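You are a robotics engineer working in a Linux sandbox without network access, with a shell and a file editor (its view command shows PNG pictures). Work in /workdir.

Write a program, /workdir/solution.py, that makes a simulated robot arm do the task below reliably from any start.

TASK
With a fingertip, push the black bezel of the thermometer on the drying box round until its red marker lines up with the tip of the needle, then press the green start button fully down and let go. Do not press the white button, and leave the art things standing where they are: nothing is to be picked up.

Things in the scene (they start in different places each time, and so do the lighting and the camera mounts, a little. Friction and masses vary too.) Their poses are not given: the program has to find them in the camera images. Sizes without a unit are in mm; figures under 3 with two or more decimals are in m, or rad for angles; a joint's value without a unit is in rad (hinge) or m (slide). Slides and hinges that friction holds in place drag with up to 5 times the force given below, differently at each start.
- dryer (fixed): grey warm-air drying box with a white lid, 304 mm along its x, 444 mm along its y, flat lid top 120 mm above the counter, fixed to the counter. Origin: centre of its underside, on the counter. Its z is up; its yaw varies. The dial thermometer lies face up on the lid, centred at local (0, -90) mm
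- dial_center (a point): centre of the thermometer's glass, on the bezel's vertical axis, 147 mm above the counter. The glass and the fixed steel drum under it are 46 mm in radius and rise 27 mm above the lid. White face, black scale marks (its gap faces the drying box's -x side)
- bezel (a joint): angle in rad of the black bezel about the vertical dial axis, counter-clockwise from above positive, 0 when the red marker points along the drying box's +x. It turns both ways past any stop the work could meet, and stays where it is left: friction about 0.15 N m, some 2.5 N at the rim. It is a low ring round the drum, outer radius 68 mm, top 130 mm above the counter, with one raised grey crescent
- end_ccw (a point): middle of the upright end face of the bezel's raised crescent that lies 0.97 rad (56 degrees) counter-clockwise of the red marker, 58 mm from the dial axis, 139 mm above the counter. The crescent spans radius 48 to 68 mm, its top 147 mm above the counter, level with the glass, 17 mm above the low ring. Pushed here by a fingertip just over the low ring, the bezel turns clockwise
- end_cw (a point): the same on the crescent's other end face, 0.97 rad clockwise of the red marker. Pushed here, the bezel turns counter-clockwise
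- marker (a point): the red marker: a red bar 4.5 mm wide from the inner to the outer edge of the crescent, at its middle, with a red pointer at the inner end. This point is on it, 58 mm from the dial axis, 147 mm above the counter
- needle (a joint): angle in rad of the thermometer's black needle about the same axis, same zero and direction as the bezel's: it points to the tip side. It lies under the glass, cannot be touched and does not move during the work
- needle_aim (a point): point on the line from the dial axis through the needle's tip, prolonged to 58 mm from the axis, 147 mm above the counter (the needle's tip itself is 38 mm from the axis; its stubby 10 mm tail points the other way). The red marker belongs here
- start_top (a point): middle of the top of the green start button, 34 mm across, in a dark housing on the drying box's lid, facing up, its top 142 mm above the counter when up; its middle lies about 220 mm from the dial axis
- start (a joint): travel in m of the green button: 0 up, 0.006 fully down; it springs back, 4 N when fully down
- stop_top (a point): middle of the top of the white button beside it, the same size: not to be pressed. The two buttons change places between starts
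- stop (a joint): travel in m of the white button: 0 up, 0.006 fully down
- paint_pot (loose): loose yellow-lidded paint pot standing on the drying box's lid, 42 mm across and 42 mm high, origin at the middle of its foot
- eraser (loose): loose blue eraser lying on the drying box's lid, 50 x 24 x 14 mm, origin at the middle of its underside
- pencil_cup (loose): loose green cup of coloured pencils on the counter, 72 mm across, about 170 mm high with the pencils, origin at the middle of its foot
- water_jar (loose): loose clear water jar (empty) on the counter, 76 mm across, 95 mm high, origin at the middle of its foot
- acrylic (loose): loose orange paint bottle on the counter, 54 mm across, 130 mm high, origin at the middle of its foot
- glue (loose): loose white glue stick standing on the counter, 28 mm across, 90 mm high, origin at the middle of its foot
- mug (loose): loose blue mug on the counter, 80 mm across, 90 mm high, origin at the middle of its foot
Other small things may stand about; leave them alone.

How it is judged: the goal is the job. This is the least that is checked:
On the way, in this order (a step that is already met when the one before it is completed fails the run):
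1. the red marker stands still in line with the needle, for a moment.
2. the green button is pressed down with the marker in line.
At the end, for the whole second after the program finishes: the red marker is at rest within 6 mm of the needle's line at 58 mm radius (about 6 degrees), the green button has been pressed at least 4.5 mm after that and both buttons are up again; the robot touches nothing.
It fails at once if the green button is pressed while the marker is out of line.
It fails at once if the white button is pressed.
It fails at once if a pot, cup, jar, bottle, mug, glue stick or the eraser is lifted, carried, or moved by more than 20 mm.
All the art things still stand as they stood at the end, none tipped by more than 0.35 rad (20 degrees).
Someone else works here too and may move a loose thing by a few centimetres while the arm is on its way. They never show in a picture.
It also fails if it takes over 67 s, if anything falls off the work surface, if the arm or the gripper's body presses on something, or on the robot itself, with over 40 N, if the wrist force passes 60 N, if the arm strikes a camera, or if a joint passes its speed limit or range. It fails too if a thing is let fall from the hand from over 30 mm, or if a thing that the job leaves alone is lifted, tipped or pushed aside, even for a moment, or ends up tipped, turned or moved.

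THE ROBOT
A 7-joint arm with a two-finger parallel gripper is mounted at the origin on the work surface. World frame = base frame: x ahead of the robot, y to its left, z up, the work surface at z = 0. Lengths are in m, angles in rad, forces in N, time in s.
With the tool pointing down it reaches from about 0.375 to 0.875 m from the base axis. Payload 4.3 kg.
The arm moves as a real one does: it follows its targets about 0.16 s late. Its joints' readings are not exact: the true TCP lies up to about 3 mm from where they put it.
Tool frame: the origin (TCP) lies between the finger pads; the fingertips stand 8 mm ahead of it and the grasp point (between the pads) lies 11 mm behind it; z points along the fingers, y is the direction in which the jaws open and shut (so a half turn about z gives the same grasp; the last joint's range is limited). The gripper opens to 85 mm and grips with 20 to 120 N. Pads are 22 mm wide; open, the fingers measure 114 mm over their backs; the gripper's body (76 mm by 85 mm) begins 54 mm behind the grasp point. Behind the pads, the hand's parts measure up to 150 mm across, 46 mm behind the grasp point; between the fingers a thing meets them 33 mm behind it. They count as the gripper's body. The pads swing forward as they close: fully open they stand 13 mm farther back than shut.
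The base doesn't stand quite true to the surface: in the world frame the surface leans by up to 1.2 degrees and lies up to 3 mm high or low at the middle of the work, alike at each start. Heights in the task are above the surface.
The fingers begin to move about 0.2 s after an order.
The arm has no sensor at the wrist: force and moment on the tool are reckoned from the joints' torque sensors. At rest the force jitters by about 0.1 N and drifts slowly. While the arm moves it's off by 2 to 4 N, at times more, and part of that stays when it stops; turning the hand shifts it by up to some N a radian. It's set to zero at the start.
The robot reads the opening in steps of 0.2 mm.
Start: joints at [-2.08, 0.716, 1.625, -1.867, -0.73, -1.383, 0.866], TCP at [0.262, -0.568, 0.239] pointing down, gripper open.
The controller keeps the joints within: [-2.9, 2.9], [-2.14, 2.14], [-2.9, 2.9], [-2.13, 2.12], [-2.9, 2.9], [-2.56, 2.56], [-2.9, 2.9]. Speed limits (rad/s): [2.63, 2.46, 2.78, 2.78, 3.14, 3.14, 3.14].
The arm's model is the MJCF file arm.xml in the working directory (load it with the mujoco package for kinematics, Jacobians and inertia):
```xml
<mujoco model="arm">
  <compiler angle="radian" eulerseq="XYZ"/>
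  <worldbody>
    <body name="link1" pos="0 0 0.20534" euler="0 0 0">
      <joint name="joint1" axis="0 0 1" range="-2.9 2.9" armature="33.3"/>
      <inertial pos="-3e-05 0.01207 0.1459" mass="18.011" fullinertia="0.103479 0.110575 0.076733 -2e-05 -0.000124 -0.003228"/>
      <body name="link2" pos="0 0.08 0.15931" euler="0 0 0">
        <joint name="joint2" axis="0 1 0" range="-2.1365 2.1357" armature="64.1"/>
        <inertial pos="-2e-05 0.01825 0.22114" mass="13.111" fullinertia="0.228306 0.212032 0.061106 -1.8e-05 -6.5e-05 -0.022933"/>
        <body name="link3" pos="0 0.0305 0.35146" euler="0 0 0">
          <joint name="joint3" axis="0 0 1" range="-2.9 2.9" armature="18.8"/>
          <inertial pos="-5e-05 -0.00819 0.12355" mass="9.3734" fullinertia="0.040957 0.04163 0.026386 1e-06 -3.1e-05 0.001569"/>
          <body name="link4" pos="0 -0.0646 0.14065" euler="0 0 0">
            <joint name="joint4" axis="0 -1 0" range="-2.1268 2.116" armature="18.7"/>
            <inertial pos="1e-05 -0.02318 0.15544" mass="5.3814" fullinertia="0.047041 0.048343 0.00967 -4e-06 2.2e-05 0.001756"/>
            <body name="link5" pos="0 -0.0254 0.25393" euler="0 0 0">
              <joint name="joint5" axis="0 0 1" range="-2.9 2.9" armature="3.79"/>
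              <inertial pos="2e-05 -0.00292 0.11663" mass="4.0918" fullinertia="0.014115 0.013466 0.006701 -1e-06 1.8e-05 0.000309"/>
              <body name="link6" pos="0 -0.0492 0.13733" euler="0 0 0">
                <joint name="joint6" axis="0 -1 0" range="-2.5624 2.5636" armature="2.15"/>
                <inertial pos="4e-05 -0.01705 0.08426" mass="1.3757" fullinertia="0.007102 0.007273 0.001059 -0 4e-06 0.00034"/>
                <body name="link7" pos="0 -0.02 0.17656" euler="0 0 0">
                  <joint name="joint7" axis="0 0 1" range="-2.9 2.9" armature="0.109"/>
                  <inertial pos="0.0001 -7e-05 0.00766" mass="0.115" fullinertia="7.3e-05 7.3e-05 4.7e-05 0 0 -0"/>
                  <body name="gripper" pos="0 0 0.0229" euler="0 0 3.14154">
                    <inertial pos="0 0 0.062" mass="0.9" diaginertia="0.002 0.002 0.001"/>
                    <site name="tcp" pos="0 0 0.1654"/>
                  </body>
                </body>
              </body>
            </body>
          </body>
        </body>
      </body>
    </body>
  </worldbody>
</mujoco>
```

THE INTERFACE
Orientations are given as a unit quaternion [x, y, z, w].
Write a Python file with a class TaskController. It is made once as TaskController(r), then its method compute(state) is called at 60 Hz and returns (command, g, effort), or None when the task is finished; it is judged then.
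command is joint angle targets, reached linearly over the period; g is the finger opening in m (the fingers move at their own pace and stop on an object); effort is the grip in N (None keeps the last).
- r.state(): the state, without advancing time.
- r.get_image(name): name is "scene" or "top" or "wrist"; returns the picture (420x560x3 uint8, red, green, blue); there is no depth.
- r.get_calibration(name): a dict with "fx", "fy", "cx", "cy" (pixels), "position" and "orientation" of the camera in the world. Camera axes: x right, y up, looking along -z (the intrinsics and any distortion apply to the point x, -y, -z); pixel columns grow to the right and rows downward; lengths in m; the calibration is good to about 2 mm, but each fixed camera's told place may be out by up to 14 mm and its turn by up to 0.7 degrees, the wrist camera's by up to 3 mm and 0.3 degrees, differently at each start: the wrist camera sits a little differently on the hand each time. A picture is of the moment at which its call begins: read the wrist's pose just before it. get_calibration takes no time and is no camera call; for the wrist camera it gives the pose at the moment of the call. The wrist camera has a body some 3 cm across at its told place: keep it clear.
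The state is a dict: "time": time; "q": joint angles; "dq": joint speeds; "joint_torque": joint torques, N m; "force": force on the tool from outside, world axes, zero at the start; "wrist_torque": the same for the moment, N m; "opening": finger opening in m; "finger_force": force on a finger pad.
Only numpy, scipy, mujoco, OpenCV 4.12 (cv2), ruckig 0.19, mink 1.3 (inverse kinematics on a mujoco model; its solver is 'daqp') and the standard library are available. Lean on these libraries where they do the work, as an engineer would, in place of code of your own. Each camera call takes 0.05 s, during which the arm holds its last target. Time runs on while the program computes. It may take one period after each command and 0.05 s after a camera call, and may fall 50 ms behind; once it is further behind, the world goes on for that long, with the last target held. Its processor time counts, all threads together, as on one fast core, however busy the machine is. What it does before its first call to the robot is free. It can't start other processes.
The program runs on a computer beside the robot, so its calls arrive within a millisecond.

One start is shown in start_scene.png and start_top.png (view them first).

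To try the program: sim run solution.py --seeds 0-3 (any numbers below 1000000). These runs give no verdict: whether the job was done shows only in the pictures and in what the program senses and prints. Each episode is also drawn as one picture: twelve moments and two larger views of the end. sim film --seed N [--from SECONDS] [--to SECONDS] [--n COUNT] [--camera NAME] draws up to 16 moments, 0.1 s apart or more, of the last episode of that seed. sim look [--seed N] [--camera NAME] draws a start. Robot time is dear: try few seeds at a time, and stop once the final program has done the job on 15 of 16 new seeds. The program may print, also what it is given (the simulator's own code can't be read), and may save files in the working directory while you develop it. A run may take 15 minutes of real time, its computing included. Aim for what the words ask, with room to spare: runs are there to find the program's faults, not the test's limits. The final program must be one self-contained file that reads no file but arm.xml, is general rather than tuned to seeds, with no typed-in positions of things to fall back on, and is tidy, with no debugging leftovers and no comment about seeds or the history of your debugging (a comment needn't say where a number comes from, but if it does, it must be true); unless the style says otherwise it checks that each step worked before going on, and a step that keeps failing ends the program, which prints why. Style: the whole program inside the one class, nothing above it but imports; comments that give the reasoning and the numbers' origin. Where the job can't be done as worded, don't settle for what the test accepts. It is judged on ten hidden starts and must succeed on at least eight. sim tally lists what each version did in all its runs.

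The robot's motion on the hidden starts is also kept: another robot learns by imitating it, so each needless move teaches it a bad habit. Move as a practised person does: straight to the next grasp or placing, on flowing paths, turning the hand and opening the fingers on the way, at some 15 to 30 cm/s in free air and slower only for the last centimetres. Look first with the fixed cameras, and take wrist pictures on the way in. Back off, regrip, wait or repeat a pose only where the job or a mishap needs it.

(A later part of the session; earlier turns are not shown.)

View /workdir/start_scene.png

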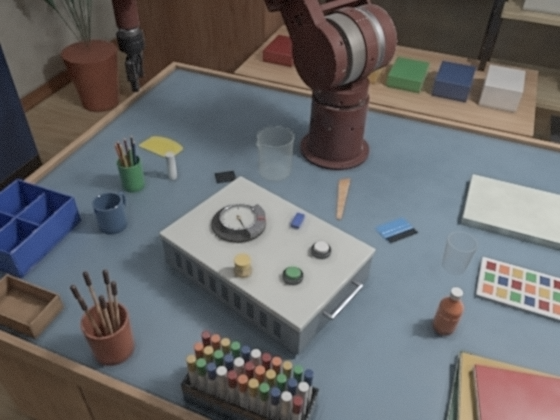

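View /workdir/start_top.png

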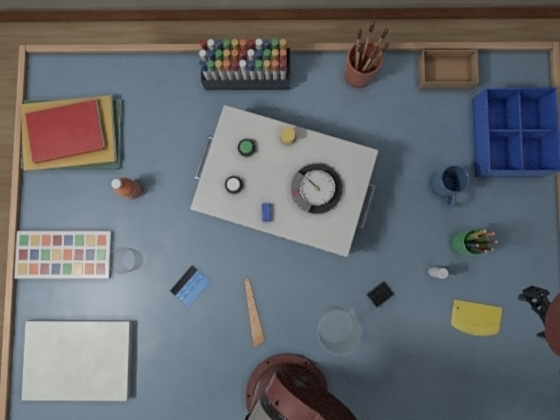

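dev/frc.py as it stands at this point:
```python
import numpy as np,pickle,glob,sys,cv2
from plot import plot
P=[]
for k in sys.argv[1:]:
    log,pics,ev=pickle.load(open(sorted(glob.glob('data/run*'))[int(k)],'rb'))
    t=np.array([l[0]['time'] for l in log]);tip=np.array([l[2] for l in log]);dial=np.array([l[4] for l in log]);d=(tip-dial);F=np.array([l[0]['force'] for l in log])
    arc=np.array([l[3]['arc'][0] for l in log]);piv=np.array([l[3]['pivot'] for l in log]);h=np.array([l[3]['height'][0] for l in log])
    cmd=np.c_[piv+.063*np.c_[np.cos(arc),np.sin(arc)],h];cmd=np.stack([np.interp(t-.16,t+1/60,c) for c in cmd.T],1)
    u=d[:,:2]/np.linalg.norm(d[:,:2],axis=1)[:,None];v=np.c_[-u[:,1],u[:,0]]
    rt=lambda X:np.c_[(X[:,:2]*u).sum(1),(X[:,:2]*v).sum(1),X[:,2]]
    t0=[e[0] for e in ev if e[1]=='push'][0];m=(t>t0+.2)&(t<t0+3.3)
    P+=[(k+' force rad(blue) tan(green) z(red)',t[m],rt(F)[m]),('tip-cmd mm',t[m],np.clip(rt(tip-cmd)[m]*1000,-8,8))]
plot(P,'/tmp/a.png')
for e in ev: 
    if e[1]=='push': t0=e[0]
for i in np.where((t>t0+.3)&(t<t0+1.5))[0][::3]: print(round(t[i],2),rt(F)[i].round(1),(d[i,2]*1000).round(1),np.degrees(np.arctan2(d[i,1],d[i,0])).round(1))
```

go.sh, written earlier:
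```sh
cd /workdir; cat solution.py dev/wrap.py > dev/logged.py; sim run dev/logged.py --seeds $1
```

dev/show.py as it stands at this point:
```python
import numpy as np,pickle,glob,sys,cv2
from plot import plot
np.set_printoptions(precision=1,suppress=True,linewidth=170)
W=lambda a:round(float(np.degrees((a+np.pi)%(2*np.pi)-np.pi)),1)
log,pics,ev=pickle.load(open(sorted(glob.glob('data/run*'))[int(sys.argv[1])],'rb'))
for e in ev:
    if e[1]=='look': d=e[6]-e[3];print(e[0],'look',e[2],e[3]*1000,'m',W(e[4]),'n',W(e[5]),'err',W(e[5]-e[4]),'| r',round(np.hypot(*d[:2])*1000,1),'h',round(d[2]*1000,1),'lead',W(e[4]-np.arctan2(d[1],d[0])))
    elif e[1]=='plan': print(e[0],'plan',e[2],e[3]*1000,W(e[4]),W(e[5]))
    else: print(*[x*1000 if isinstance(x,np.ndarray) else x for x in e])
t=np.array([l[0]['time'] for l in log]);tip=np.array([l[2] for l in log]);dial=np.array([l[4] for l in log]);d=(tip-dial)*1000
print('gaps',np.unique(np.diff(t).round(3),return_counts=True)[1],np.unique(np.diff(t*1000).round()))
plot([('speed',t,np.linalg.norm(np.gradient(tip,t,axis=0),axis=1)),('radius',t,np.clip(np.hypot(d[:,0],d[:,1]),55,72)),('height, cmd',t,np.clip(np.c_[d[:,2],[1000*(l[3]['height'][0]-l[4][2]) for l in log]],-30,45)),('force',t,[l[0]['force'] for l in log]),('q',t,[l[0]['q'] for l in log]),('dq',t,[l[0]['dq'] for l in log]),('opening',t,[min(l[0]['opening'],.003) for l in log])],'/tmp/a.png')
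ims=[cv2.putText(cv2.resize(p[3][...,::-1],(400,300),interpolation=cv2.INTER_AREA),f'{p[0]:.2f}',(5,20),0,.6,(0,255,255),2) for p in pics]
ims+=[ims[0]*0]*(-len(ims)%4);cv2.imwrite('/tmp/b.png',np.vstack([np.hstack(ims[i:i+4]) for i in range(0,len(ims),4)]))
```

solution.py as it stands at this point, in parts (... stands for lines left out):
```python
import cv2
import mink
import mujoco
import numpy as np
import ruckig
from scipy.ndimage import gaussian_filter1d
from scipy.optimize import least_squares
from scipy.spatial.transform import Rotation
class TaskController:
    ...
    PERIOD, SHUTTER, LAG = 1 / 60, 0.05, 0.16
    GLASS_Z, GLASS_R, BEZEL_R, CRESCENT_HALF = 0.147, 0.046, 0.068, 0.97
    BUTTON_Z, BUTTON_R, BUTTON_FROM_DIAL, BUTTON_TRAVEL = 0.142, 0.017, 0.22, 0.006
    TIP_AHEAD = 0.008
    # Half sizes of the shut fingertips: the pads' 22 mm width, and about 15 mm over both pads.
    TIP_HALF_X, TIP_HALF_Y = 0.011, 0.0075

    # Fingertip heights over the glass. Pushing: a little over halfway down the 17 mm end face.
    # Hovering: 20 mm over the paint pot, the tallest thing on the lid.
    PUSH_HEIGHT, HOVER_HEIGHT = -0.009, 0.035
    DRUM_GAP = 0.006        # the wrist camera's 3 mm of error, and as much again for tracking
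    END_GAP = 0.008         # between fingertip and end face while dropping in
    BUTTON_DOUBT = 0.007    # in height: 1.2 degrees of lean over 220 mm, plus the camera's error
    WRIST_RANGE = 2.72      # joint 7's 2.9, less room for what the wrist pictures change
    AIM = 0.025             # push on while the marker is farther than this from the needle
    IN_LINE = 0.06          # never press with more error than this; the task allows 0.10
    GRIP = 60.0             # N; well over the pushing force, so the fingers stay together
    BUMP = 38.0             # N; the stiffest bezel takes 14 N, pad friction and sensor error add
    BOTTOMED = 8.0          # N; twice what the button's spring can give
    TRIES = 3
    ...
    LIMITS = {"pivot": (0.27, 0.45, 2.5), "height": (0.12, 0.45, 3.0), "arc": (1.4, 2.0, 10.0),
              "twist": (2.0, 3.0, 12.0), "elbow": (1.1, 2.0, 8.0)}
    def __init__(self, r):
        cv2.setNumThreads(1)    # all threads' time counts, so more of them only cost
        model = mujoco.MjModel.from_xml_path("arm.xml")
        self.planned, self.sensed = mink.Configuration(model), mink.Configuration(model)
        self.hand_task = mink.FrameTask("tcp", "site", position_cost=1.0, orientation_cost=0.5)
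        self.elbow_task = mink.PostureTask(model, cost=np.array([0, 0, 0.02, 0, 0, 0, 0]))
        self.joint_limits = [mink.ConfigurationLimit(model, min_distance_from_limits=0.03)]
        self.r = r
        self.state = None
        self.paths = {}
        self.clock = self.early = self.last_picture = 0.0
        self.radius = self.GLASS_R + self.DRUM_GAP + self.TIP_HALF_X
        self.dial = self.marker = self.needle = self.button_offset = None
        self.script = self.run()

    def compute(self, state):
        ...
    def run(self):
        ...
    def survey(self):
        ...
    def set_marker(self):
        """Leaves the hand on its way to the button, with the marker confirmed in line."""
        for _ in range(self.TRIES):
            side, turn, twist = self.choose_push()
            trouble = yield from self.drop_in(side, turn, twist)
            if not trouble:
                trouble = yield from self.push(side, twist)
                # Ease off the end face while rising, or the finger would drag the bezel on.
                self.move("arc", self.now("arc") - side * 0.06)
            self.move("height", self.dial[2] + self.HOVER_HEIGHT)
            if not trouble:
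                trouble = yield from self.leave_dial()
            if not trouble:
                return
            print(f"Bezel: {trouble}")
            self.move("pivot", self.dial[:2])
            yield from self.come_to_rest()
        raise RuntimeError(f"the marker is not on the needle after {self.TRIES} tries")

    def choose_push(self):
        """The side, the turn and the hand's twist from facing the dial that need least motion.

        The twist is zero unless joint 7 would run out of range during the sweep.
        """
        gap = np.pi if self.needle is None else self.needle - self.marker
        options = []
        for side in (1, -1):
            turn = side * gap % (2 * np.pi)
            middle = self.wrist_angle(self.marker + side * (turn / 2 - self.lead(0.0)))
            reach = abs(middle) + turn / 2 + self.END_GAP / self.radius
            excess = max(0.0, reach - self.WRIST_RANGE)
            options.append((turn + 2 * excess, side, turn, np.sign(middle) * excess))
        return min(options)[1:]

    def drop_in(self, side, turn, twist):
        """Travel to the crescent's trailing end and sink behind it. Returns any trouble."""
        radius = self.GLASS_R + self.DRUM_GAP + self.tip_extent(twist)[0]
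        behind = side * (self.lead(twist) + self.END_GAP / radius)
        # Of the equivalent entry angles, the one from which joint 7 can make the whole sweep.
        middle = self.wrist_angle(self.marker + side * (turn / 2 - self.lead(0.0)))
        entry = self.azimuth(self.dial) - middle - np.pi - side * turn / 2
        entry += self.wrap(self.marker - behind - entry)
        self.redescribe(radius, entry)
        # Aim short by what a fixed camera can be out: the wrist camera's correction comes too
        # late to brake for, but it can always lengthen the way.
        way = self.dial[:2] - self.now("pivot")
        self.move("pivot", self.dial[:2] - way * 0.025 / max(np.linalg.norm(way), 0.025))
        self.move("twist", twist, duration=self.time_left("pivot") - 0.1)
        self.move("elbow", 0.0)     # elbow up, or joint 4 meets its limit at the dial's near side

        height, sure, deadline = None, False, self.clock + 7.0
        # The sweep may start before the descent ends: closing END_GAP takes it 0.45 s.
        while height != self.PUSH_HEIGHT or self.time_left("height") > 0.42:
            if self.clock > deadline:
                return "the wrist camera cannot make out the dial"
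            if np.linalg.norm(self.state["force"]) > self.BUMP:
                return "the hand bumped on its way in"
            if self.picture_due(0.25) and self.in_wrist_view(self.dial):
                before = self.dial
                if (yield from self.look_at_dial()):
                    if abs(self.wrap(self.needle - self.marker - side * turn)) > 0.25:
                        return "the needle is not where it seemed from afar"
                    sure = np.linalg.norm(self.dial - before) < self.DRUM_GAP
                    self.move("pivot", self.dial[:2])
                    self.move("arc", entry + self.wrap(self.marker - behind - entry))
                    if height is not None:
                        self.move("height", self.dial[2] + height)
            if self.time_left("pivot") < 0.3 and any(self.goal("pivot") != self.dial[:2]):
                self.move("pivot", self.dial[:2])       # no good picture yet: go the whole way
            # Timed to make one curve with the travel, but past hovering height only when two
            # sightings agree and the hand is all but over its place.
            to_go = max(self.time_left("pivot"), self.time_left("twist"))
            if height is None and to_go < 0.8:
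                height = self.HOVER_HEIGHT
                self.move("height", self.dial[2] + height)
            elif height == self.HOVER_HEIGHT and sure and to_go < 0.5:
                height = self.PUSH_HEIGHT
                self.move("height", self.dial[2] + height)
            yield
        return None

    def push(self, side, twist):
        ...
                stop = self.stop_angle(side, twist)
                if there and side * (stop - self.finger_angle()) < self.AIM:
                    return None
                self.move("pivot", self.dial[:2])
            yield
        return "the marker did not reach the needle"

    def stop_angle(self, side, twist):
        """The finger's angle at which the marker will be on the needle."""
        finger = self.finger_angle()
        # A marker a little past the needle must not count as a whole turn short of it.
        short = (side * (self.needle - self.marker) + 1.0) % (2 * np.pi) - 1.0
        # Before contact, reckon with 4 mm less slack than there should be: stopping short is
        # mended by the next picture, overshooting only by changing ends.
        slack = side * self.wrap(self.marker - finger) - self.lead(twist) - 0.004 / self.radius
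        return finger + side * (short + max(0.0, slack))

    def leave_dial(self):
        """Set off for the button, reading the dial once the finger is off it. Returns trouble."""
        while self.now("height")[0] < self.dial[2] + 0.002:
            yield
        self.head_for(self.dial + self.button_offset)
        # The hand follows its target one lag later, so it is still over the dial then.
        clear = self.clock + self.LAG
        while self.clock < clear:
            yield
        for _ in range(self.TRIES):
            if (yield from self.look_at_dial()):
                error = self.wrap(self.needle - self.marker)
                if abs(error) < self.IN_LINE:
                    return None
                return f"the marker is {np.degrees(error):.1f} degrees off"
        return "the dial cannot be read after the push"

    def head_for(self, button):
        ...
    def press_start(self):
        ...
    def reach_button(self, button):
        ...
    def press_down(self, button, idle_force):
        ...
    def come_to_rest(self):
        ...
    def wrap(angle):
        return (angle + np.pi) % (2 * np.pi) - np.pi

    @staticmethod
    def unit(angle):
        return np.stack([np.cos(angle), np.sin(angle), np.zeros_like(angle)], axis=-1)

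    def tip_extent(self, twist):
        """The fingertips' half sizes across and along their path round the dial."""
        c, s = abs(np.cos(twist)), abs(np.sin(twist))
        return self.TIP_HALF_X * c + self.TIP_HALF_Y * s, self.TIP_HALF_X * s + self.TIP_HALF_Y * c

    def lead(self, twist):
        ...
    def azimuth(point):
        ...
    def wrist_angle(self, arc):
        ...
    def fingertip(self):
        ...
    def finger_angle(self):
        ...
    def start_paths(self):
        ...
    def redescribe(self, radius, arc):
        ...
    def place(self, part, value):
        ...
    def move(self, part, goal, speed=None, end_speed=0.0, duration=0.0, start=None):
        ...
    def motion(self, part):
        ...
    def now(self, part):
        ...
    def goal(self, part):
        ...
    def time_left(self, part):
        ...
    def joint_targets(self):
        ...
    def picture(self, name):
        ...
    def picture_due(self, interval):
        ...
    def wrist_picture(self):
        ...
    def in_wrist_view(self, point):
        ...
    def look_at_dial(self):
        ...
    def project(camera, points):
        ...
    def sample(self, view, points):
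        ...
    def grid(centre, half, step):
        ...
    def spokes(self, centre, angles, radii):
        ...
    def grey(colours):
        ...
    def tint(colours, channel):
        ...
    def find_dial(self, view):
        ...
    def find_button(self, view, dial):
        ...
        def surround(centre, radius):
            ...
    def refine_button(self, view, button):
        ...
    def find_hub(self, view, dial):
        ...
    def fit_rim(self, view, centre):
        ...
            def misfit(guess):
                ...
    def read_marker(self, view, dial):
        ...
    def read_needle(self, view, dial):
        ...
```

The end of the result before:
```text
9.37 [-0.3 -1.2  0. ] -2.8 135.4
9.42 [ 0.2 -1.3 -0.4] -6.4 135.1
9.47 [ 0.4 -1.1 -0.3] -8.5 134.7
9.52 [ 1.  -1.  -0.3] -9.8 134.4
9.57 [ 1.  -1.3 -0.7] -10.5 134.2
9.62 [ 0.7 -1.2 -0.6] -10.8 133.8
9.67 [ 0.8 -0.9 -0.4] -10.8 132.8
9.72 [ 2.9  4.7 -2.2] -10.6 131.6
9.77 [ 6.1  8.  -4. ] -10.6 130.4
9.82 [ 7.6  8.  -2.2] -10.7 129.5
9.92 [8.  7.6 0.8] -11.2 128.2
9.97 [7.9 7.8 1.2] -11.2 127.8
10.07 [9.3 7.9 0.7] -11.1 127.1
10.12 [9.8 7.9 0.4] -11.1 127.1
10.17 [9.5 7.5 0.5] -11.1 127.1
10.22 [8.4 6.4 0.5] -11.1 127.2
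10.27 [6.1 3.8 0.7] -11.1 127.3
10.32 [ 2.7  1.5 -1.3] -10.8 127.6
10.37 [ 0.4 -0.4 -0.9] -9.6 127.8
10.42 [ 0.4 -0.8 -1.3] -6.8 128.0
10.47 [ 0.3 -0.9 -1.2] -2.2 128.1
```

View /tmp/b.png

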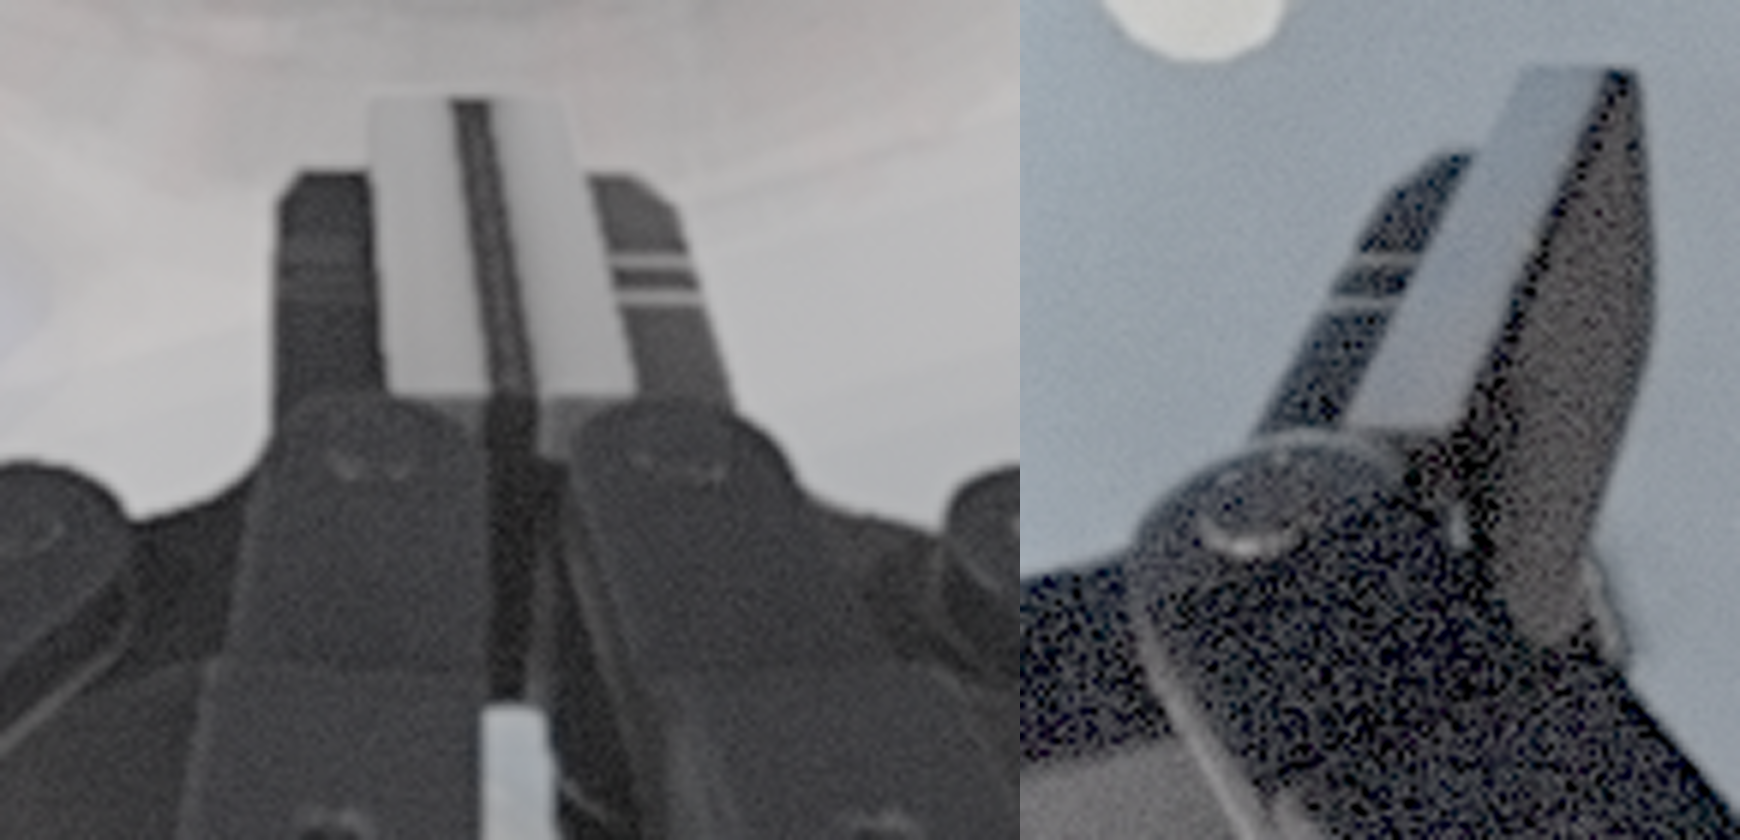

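```bash
cd /workdir; python - <<'E'
import numpy as np,pickle,glob,cv2
fs=sorted(glob.glob('data/run*'))
g=lambda im:(255*(im/255)**.6).astype(np.uint8)[...,::-1]
o=[]
for k,ts in [(-1,[3.47,4.02,4.57,10.0]),(-2,[3.13,3.68,5.33,7.83]),(-3,[3.3,3.9,4.5,5.1]),(-5,[4.3,4.85,6.5,7.05])]:
    log,pics,ev=pickle.load(open(fs[k],'rb'));row=[]
    for t in ts:
        p=min(pics,key=lambda p:abs(p[0]-t));l=min(log,key=lambda l:abs(l[0]['time']-p[0]))
        im=cv2.resize(g(p[3][245:315,265:360]),None,fx=5,fy=5,interpolation=cv2.INTER_CUBIC).copy()
        cv2.putText(im,f"{k} t{p[0]:.2f} Fz {l[0]['force'][2]:.0f} op {l[0]['opening']*1000:.1f} ff {l[0]['finger_force']:.0f}",(5,20),0,.6,(0,255,255),2);row.append(im)
    o.append(np.hstack(row))
cv2.imwrite('/tmp/b.png',np.vstack(o))
E
```

View /tmp/b.png

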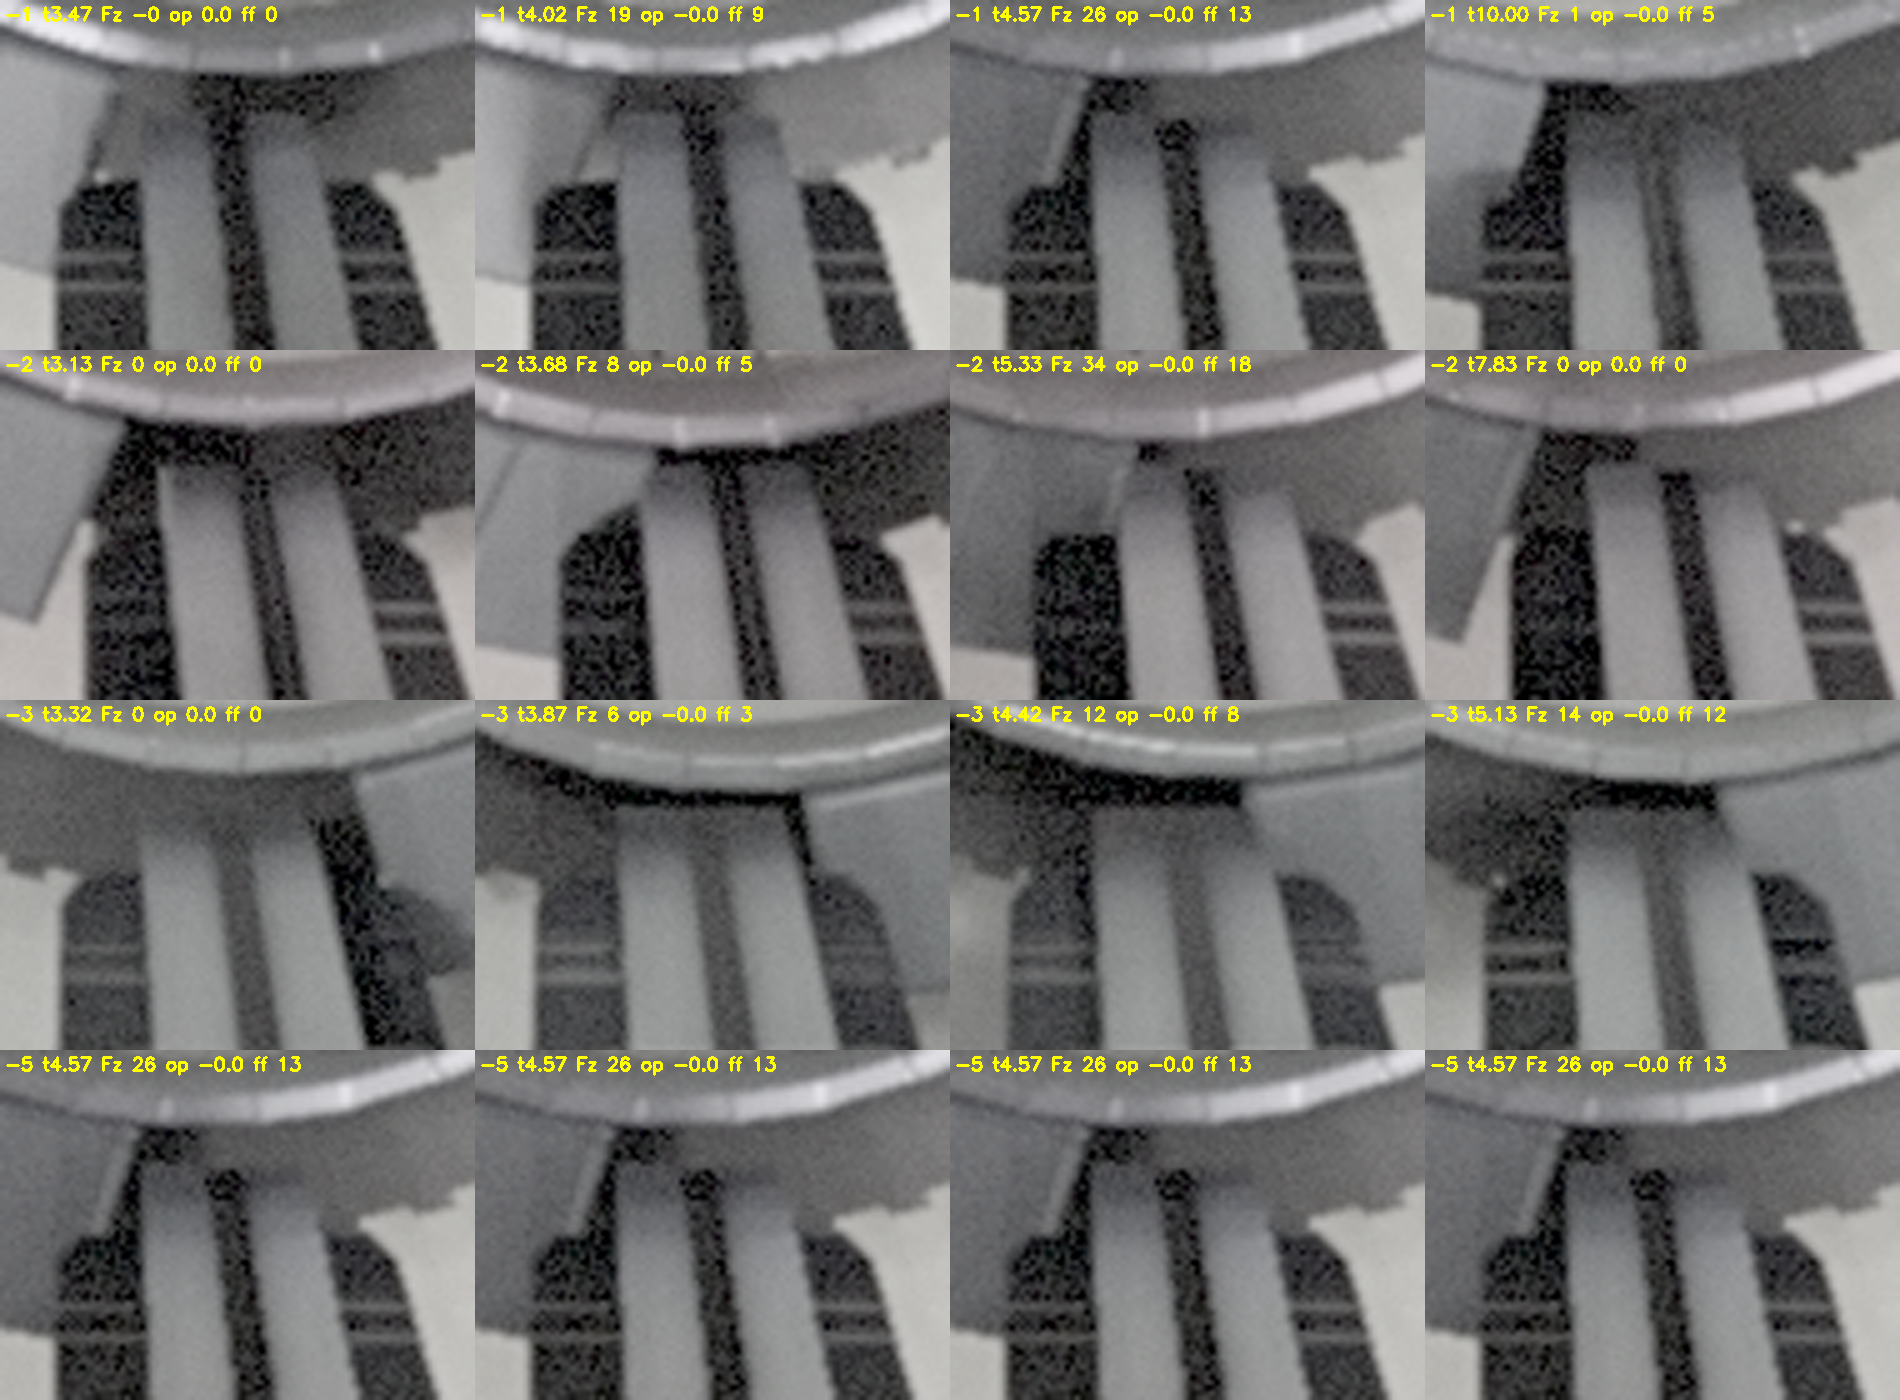

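```bash
cd /workdir; python - <<'E'
s=open('solution.py').read()
def rep(a,b):
    global s
    assert s.count(a)==1,a
    s=s.replace(a,b)
rep('''    # Fingertip heights over the glass. Pushing: a little over halfway down the 17 mm end face.
    # Hovering: 20 mm over the paint pot, the tallest thing on the lid.
    PUSH_HEIGHT, HOVER_HEIGHT = -0.009, 0.035
''','''    # The finger's back has a shoulder about 9 mm above its tip (seen in wrist pictures) that
    # would ride on the crescent, so the tip goes only about halfway to that down the end face.
    PUSH_DEPTH = 0.005
    HOVER_HEIGHT = 0.035    # over the glass: 20 mm over the paint pot, the lid's tallest thing
''')
rep('''        self.dial = self.marker''','''        self.depth = self.PUSH_DEPTH
        self.dial = self.marker''')
rep('''                trouble = yield from self.push(side, twist)
''','''                trouble = yield from self.push(side, twist)
                if trouble:
                    self.place("arc", self.finger_angle())
''')
rep('''            self.move("pivot", self.dial[:2])
            yield from self.come_to_rest()
''','''            self.move("pivot", self.dial[:2])
            yield from self.come_to_rest()
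            if (yield from self.look_at_dial()) and abs(self.misalignment()) < self.IN_LINE:
                self.head_for(self.dial + self.button_offset)
                return
''')
a=s.index('        height, sure, deadline');b=s.index('    def stop_angle')
s=s[:a]+'''        aimed = sure = lowering = sinking = False
        deadline = self.clock + 7.0
        # The sweep may start before the descent ends: closing END_GAP takes it 0.45 s.
        while not sinking or self.time_left("height") > 0.38:
            if self.clock > deadline:
                return "the wrist camera cannot make out the dial"
            if np.linalg.norm(self.state["force"]) > self.BUMP:
                return "the hand bumped on its way in"
            if self.picture_due(0.25) and self.in_wrist_view(self.dial):
                before = self.dial
                if (yield from self.look_at_dial()):
                    if abs(self.wrap(self.misalignment() - side * turn)) > 0.25:
                        return "the needle is not where it seemed from afar"
                    aimed, sure = True, np.linalg.norm(self.dial - before) < self.DRUM_GAP
                    self.move("pivot", self.dial[:2])
                    self.move("arc", entry + self.wrap(self.marker - behind - entry))
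                    if sinking:
                        self.move("height", self.dial[2] - self.depth)
            if not aimed and self.time_left("pivot") < 0.35:
                aimed = True        # no good picture so far: go the whole way and look there
                self.move("pivot", self.dial[:2])
            # Timed to make one curve with the travel, but past hovering height only when two
            # sightings agree and the hand is all but over its place.
            to_go = max(self.time_left("pivot"), self.time_left("twist"))
            if aimed and not lowering and to_go < 0.85:
                lowering = True
                self.move("height", self.dial[2] + self.HOVER_HEIGHT)
            if sure and not sinking and to_go < 0.55:
                sinking = True
                self.move("height", self.dial[2] - self.depth)
            yield
        return None

    def push(self, side, twist):
        """Sweep the crescent along until the marker meets the needle. Returns any trouble."""
        stop, give, lift = self.stop_angle(side, twist), 0.0, 0.0
        times, arcs, deadline = [], [], self.clock + 8.0
        while self.clock < deadline:
            if np.linalg.norm(self.state["force"]) > self.BUMP:
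                return "the bezel resists too much"
            # A strong upward force is the finger's shoulder on the crescent: ease up, slowly.
            if self.state["force"][2] > 12.0 and lift < 0.002:
                lift += 0.003 * self.PERIOD
                self.move("height", self.dial[2] - self.depth + lift)
            # The arm gives by some mm under the bezel's drag. That shows as the finger trailing
            # the target of one lag ago, and the goal is set as much farther on.
            times.append(self.clock)
            arcs.append(self.now("arc")[0])
            finger = self.finger_angle()
            trail = side * (np.interp(self.state["time"] - self.LAG, times, arcs) - finger)
            give += 0.15 * (np.clip(trail, 0.0, 0.15) - give)
            self.move("arc", stop + side * give)
            there = side * (stop - finger) < self.AIM
            if self.picture_due(0.1 if there else 0.5) and (yield from self.look_at_dial()):
                finger, stop = self.finger_angle(), self.stop_angle(side, twist)
                if side * self.wrap(self.marker - finger) < self.CRESCENT_HALF:
                    self.depth += 0.003
                    return "the fingertip slipped over the crescent"
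                if there and side * (stop - finger) < self.AIM:
                    return None
                self.move("pivot", self.dial[:2])
                self.move("height", self.dial[2] - self.depth + lift)
            yield
        return "the marker did not reach the needle"

'''+s[b:]
rep('''                error = self.wrap(self.needle - self.marker)
''','''                error = self.misalignment()
''')
rep("(side * (self.needle - self.marker) + 1.0)","(side * self.misalignment() + 1.0)")
rep("else self.needle - self.marker","else self.misalignment()")
rep('''    def tip_extent(''','''    def misalignment(self):
        return self.wrap(self.needle - self.marker)

    def tip_extent(''')
open('solution.py','w').write(s)
E
sed -i 's/^log,pics,ev=.*//; /^for e in ev: $/,$d' dev/frc.py
rm data/run*; for i in 5 6 7 8; do bash dev/go.sh $i | grep -v -e drawn -e '1 run'; done; python dev/frc.py -4 -3 -2 -1; cp /tmp/a.png /tmp/c.png; python dev/summ.py 4
```

View /tmp/c.png

View /tmp/a.png

```text
seed 5: ran (10.43 s)
  peaks (forces smoothed over 0.04 s; joint_speed as a share of its limit): {'wrist_N': 24.72, 'joint_speed': 0.56}
seed 6: ran (11.03 s)
  peaks (forces smoothed over 0.04 s; joint_speed as a share of its limit): {'wrist_N': 17.93, 'joint_speed': 0.61}
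seed 7: ran (10.98 s)
  peaks (forces smoothed over 0.04 s; joint_speed as a share of its limit): {'wrist_N': 17.56, 'joint_speed': 0.57}
seed 8: ran (10.92 s)
  peaks (forces smoothed over 0.04 s; joint_speed as a share of its limit): {'wrist_N': 17.57, 'joint_speed': 0.56}
T 9.1 plans 1 side 1 turn 83 tw -0 toperr [-7.8 -1. ] looks -++++++++ err -2.4 r 62.7-65.2 hmin -6.8 z 144.7 F 26 q4 -1.97 q7 1.65 maxgap 0.067
      btn ++ prior err [-4.9  3.4] bottom rel dial -9.8 [np.True_] press t 1.17 Fz 25.0
T 9.7 plans 1 side -1 turn 132 tw -0 toperr [-4.  0.] looks ++++++++++ err 0.0 r 63.0-65.3 hmin -6.9 z 148.5 F 19 q4 -1.93 q7 1.66 maxgap 0.067
      btn  prior err None bottom rel dial -11.9 [np.True_] press t 1.52 Fz 19.0
T 9.7 plans 1 side 1 turn 107 tw -0 toperr [-5.7 -2.4] looks +++++++++ err -1.4 r 61.1-65.5 hmin -6.8 z 147.3 F 15 q4 -2.02 q7 1.55 maxgap 0.067
      btn ++ prior err [0.2 0. ] bottom rel dial -10.1 [np.True_] press t 1.22 Fz 18.0
T 9.6 plans 1 side -1 turn 119 tw -0 toperr [-1.4 -5.7] looks +++++++++ err 0.4 r 63.7-66.1 hmin -7.4 z 148.2 F 18 q4 -1.96 q7 1.31 maxgap 0.067
      btn  prior err None bottom rel dial -11.3 [np.True_] press t 1.4 Fz 18.0
```

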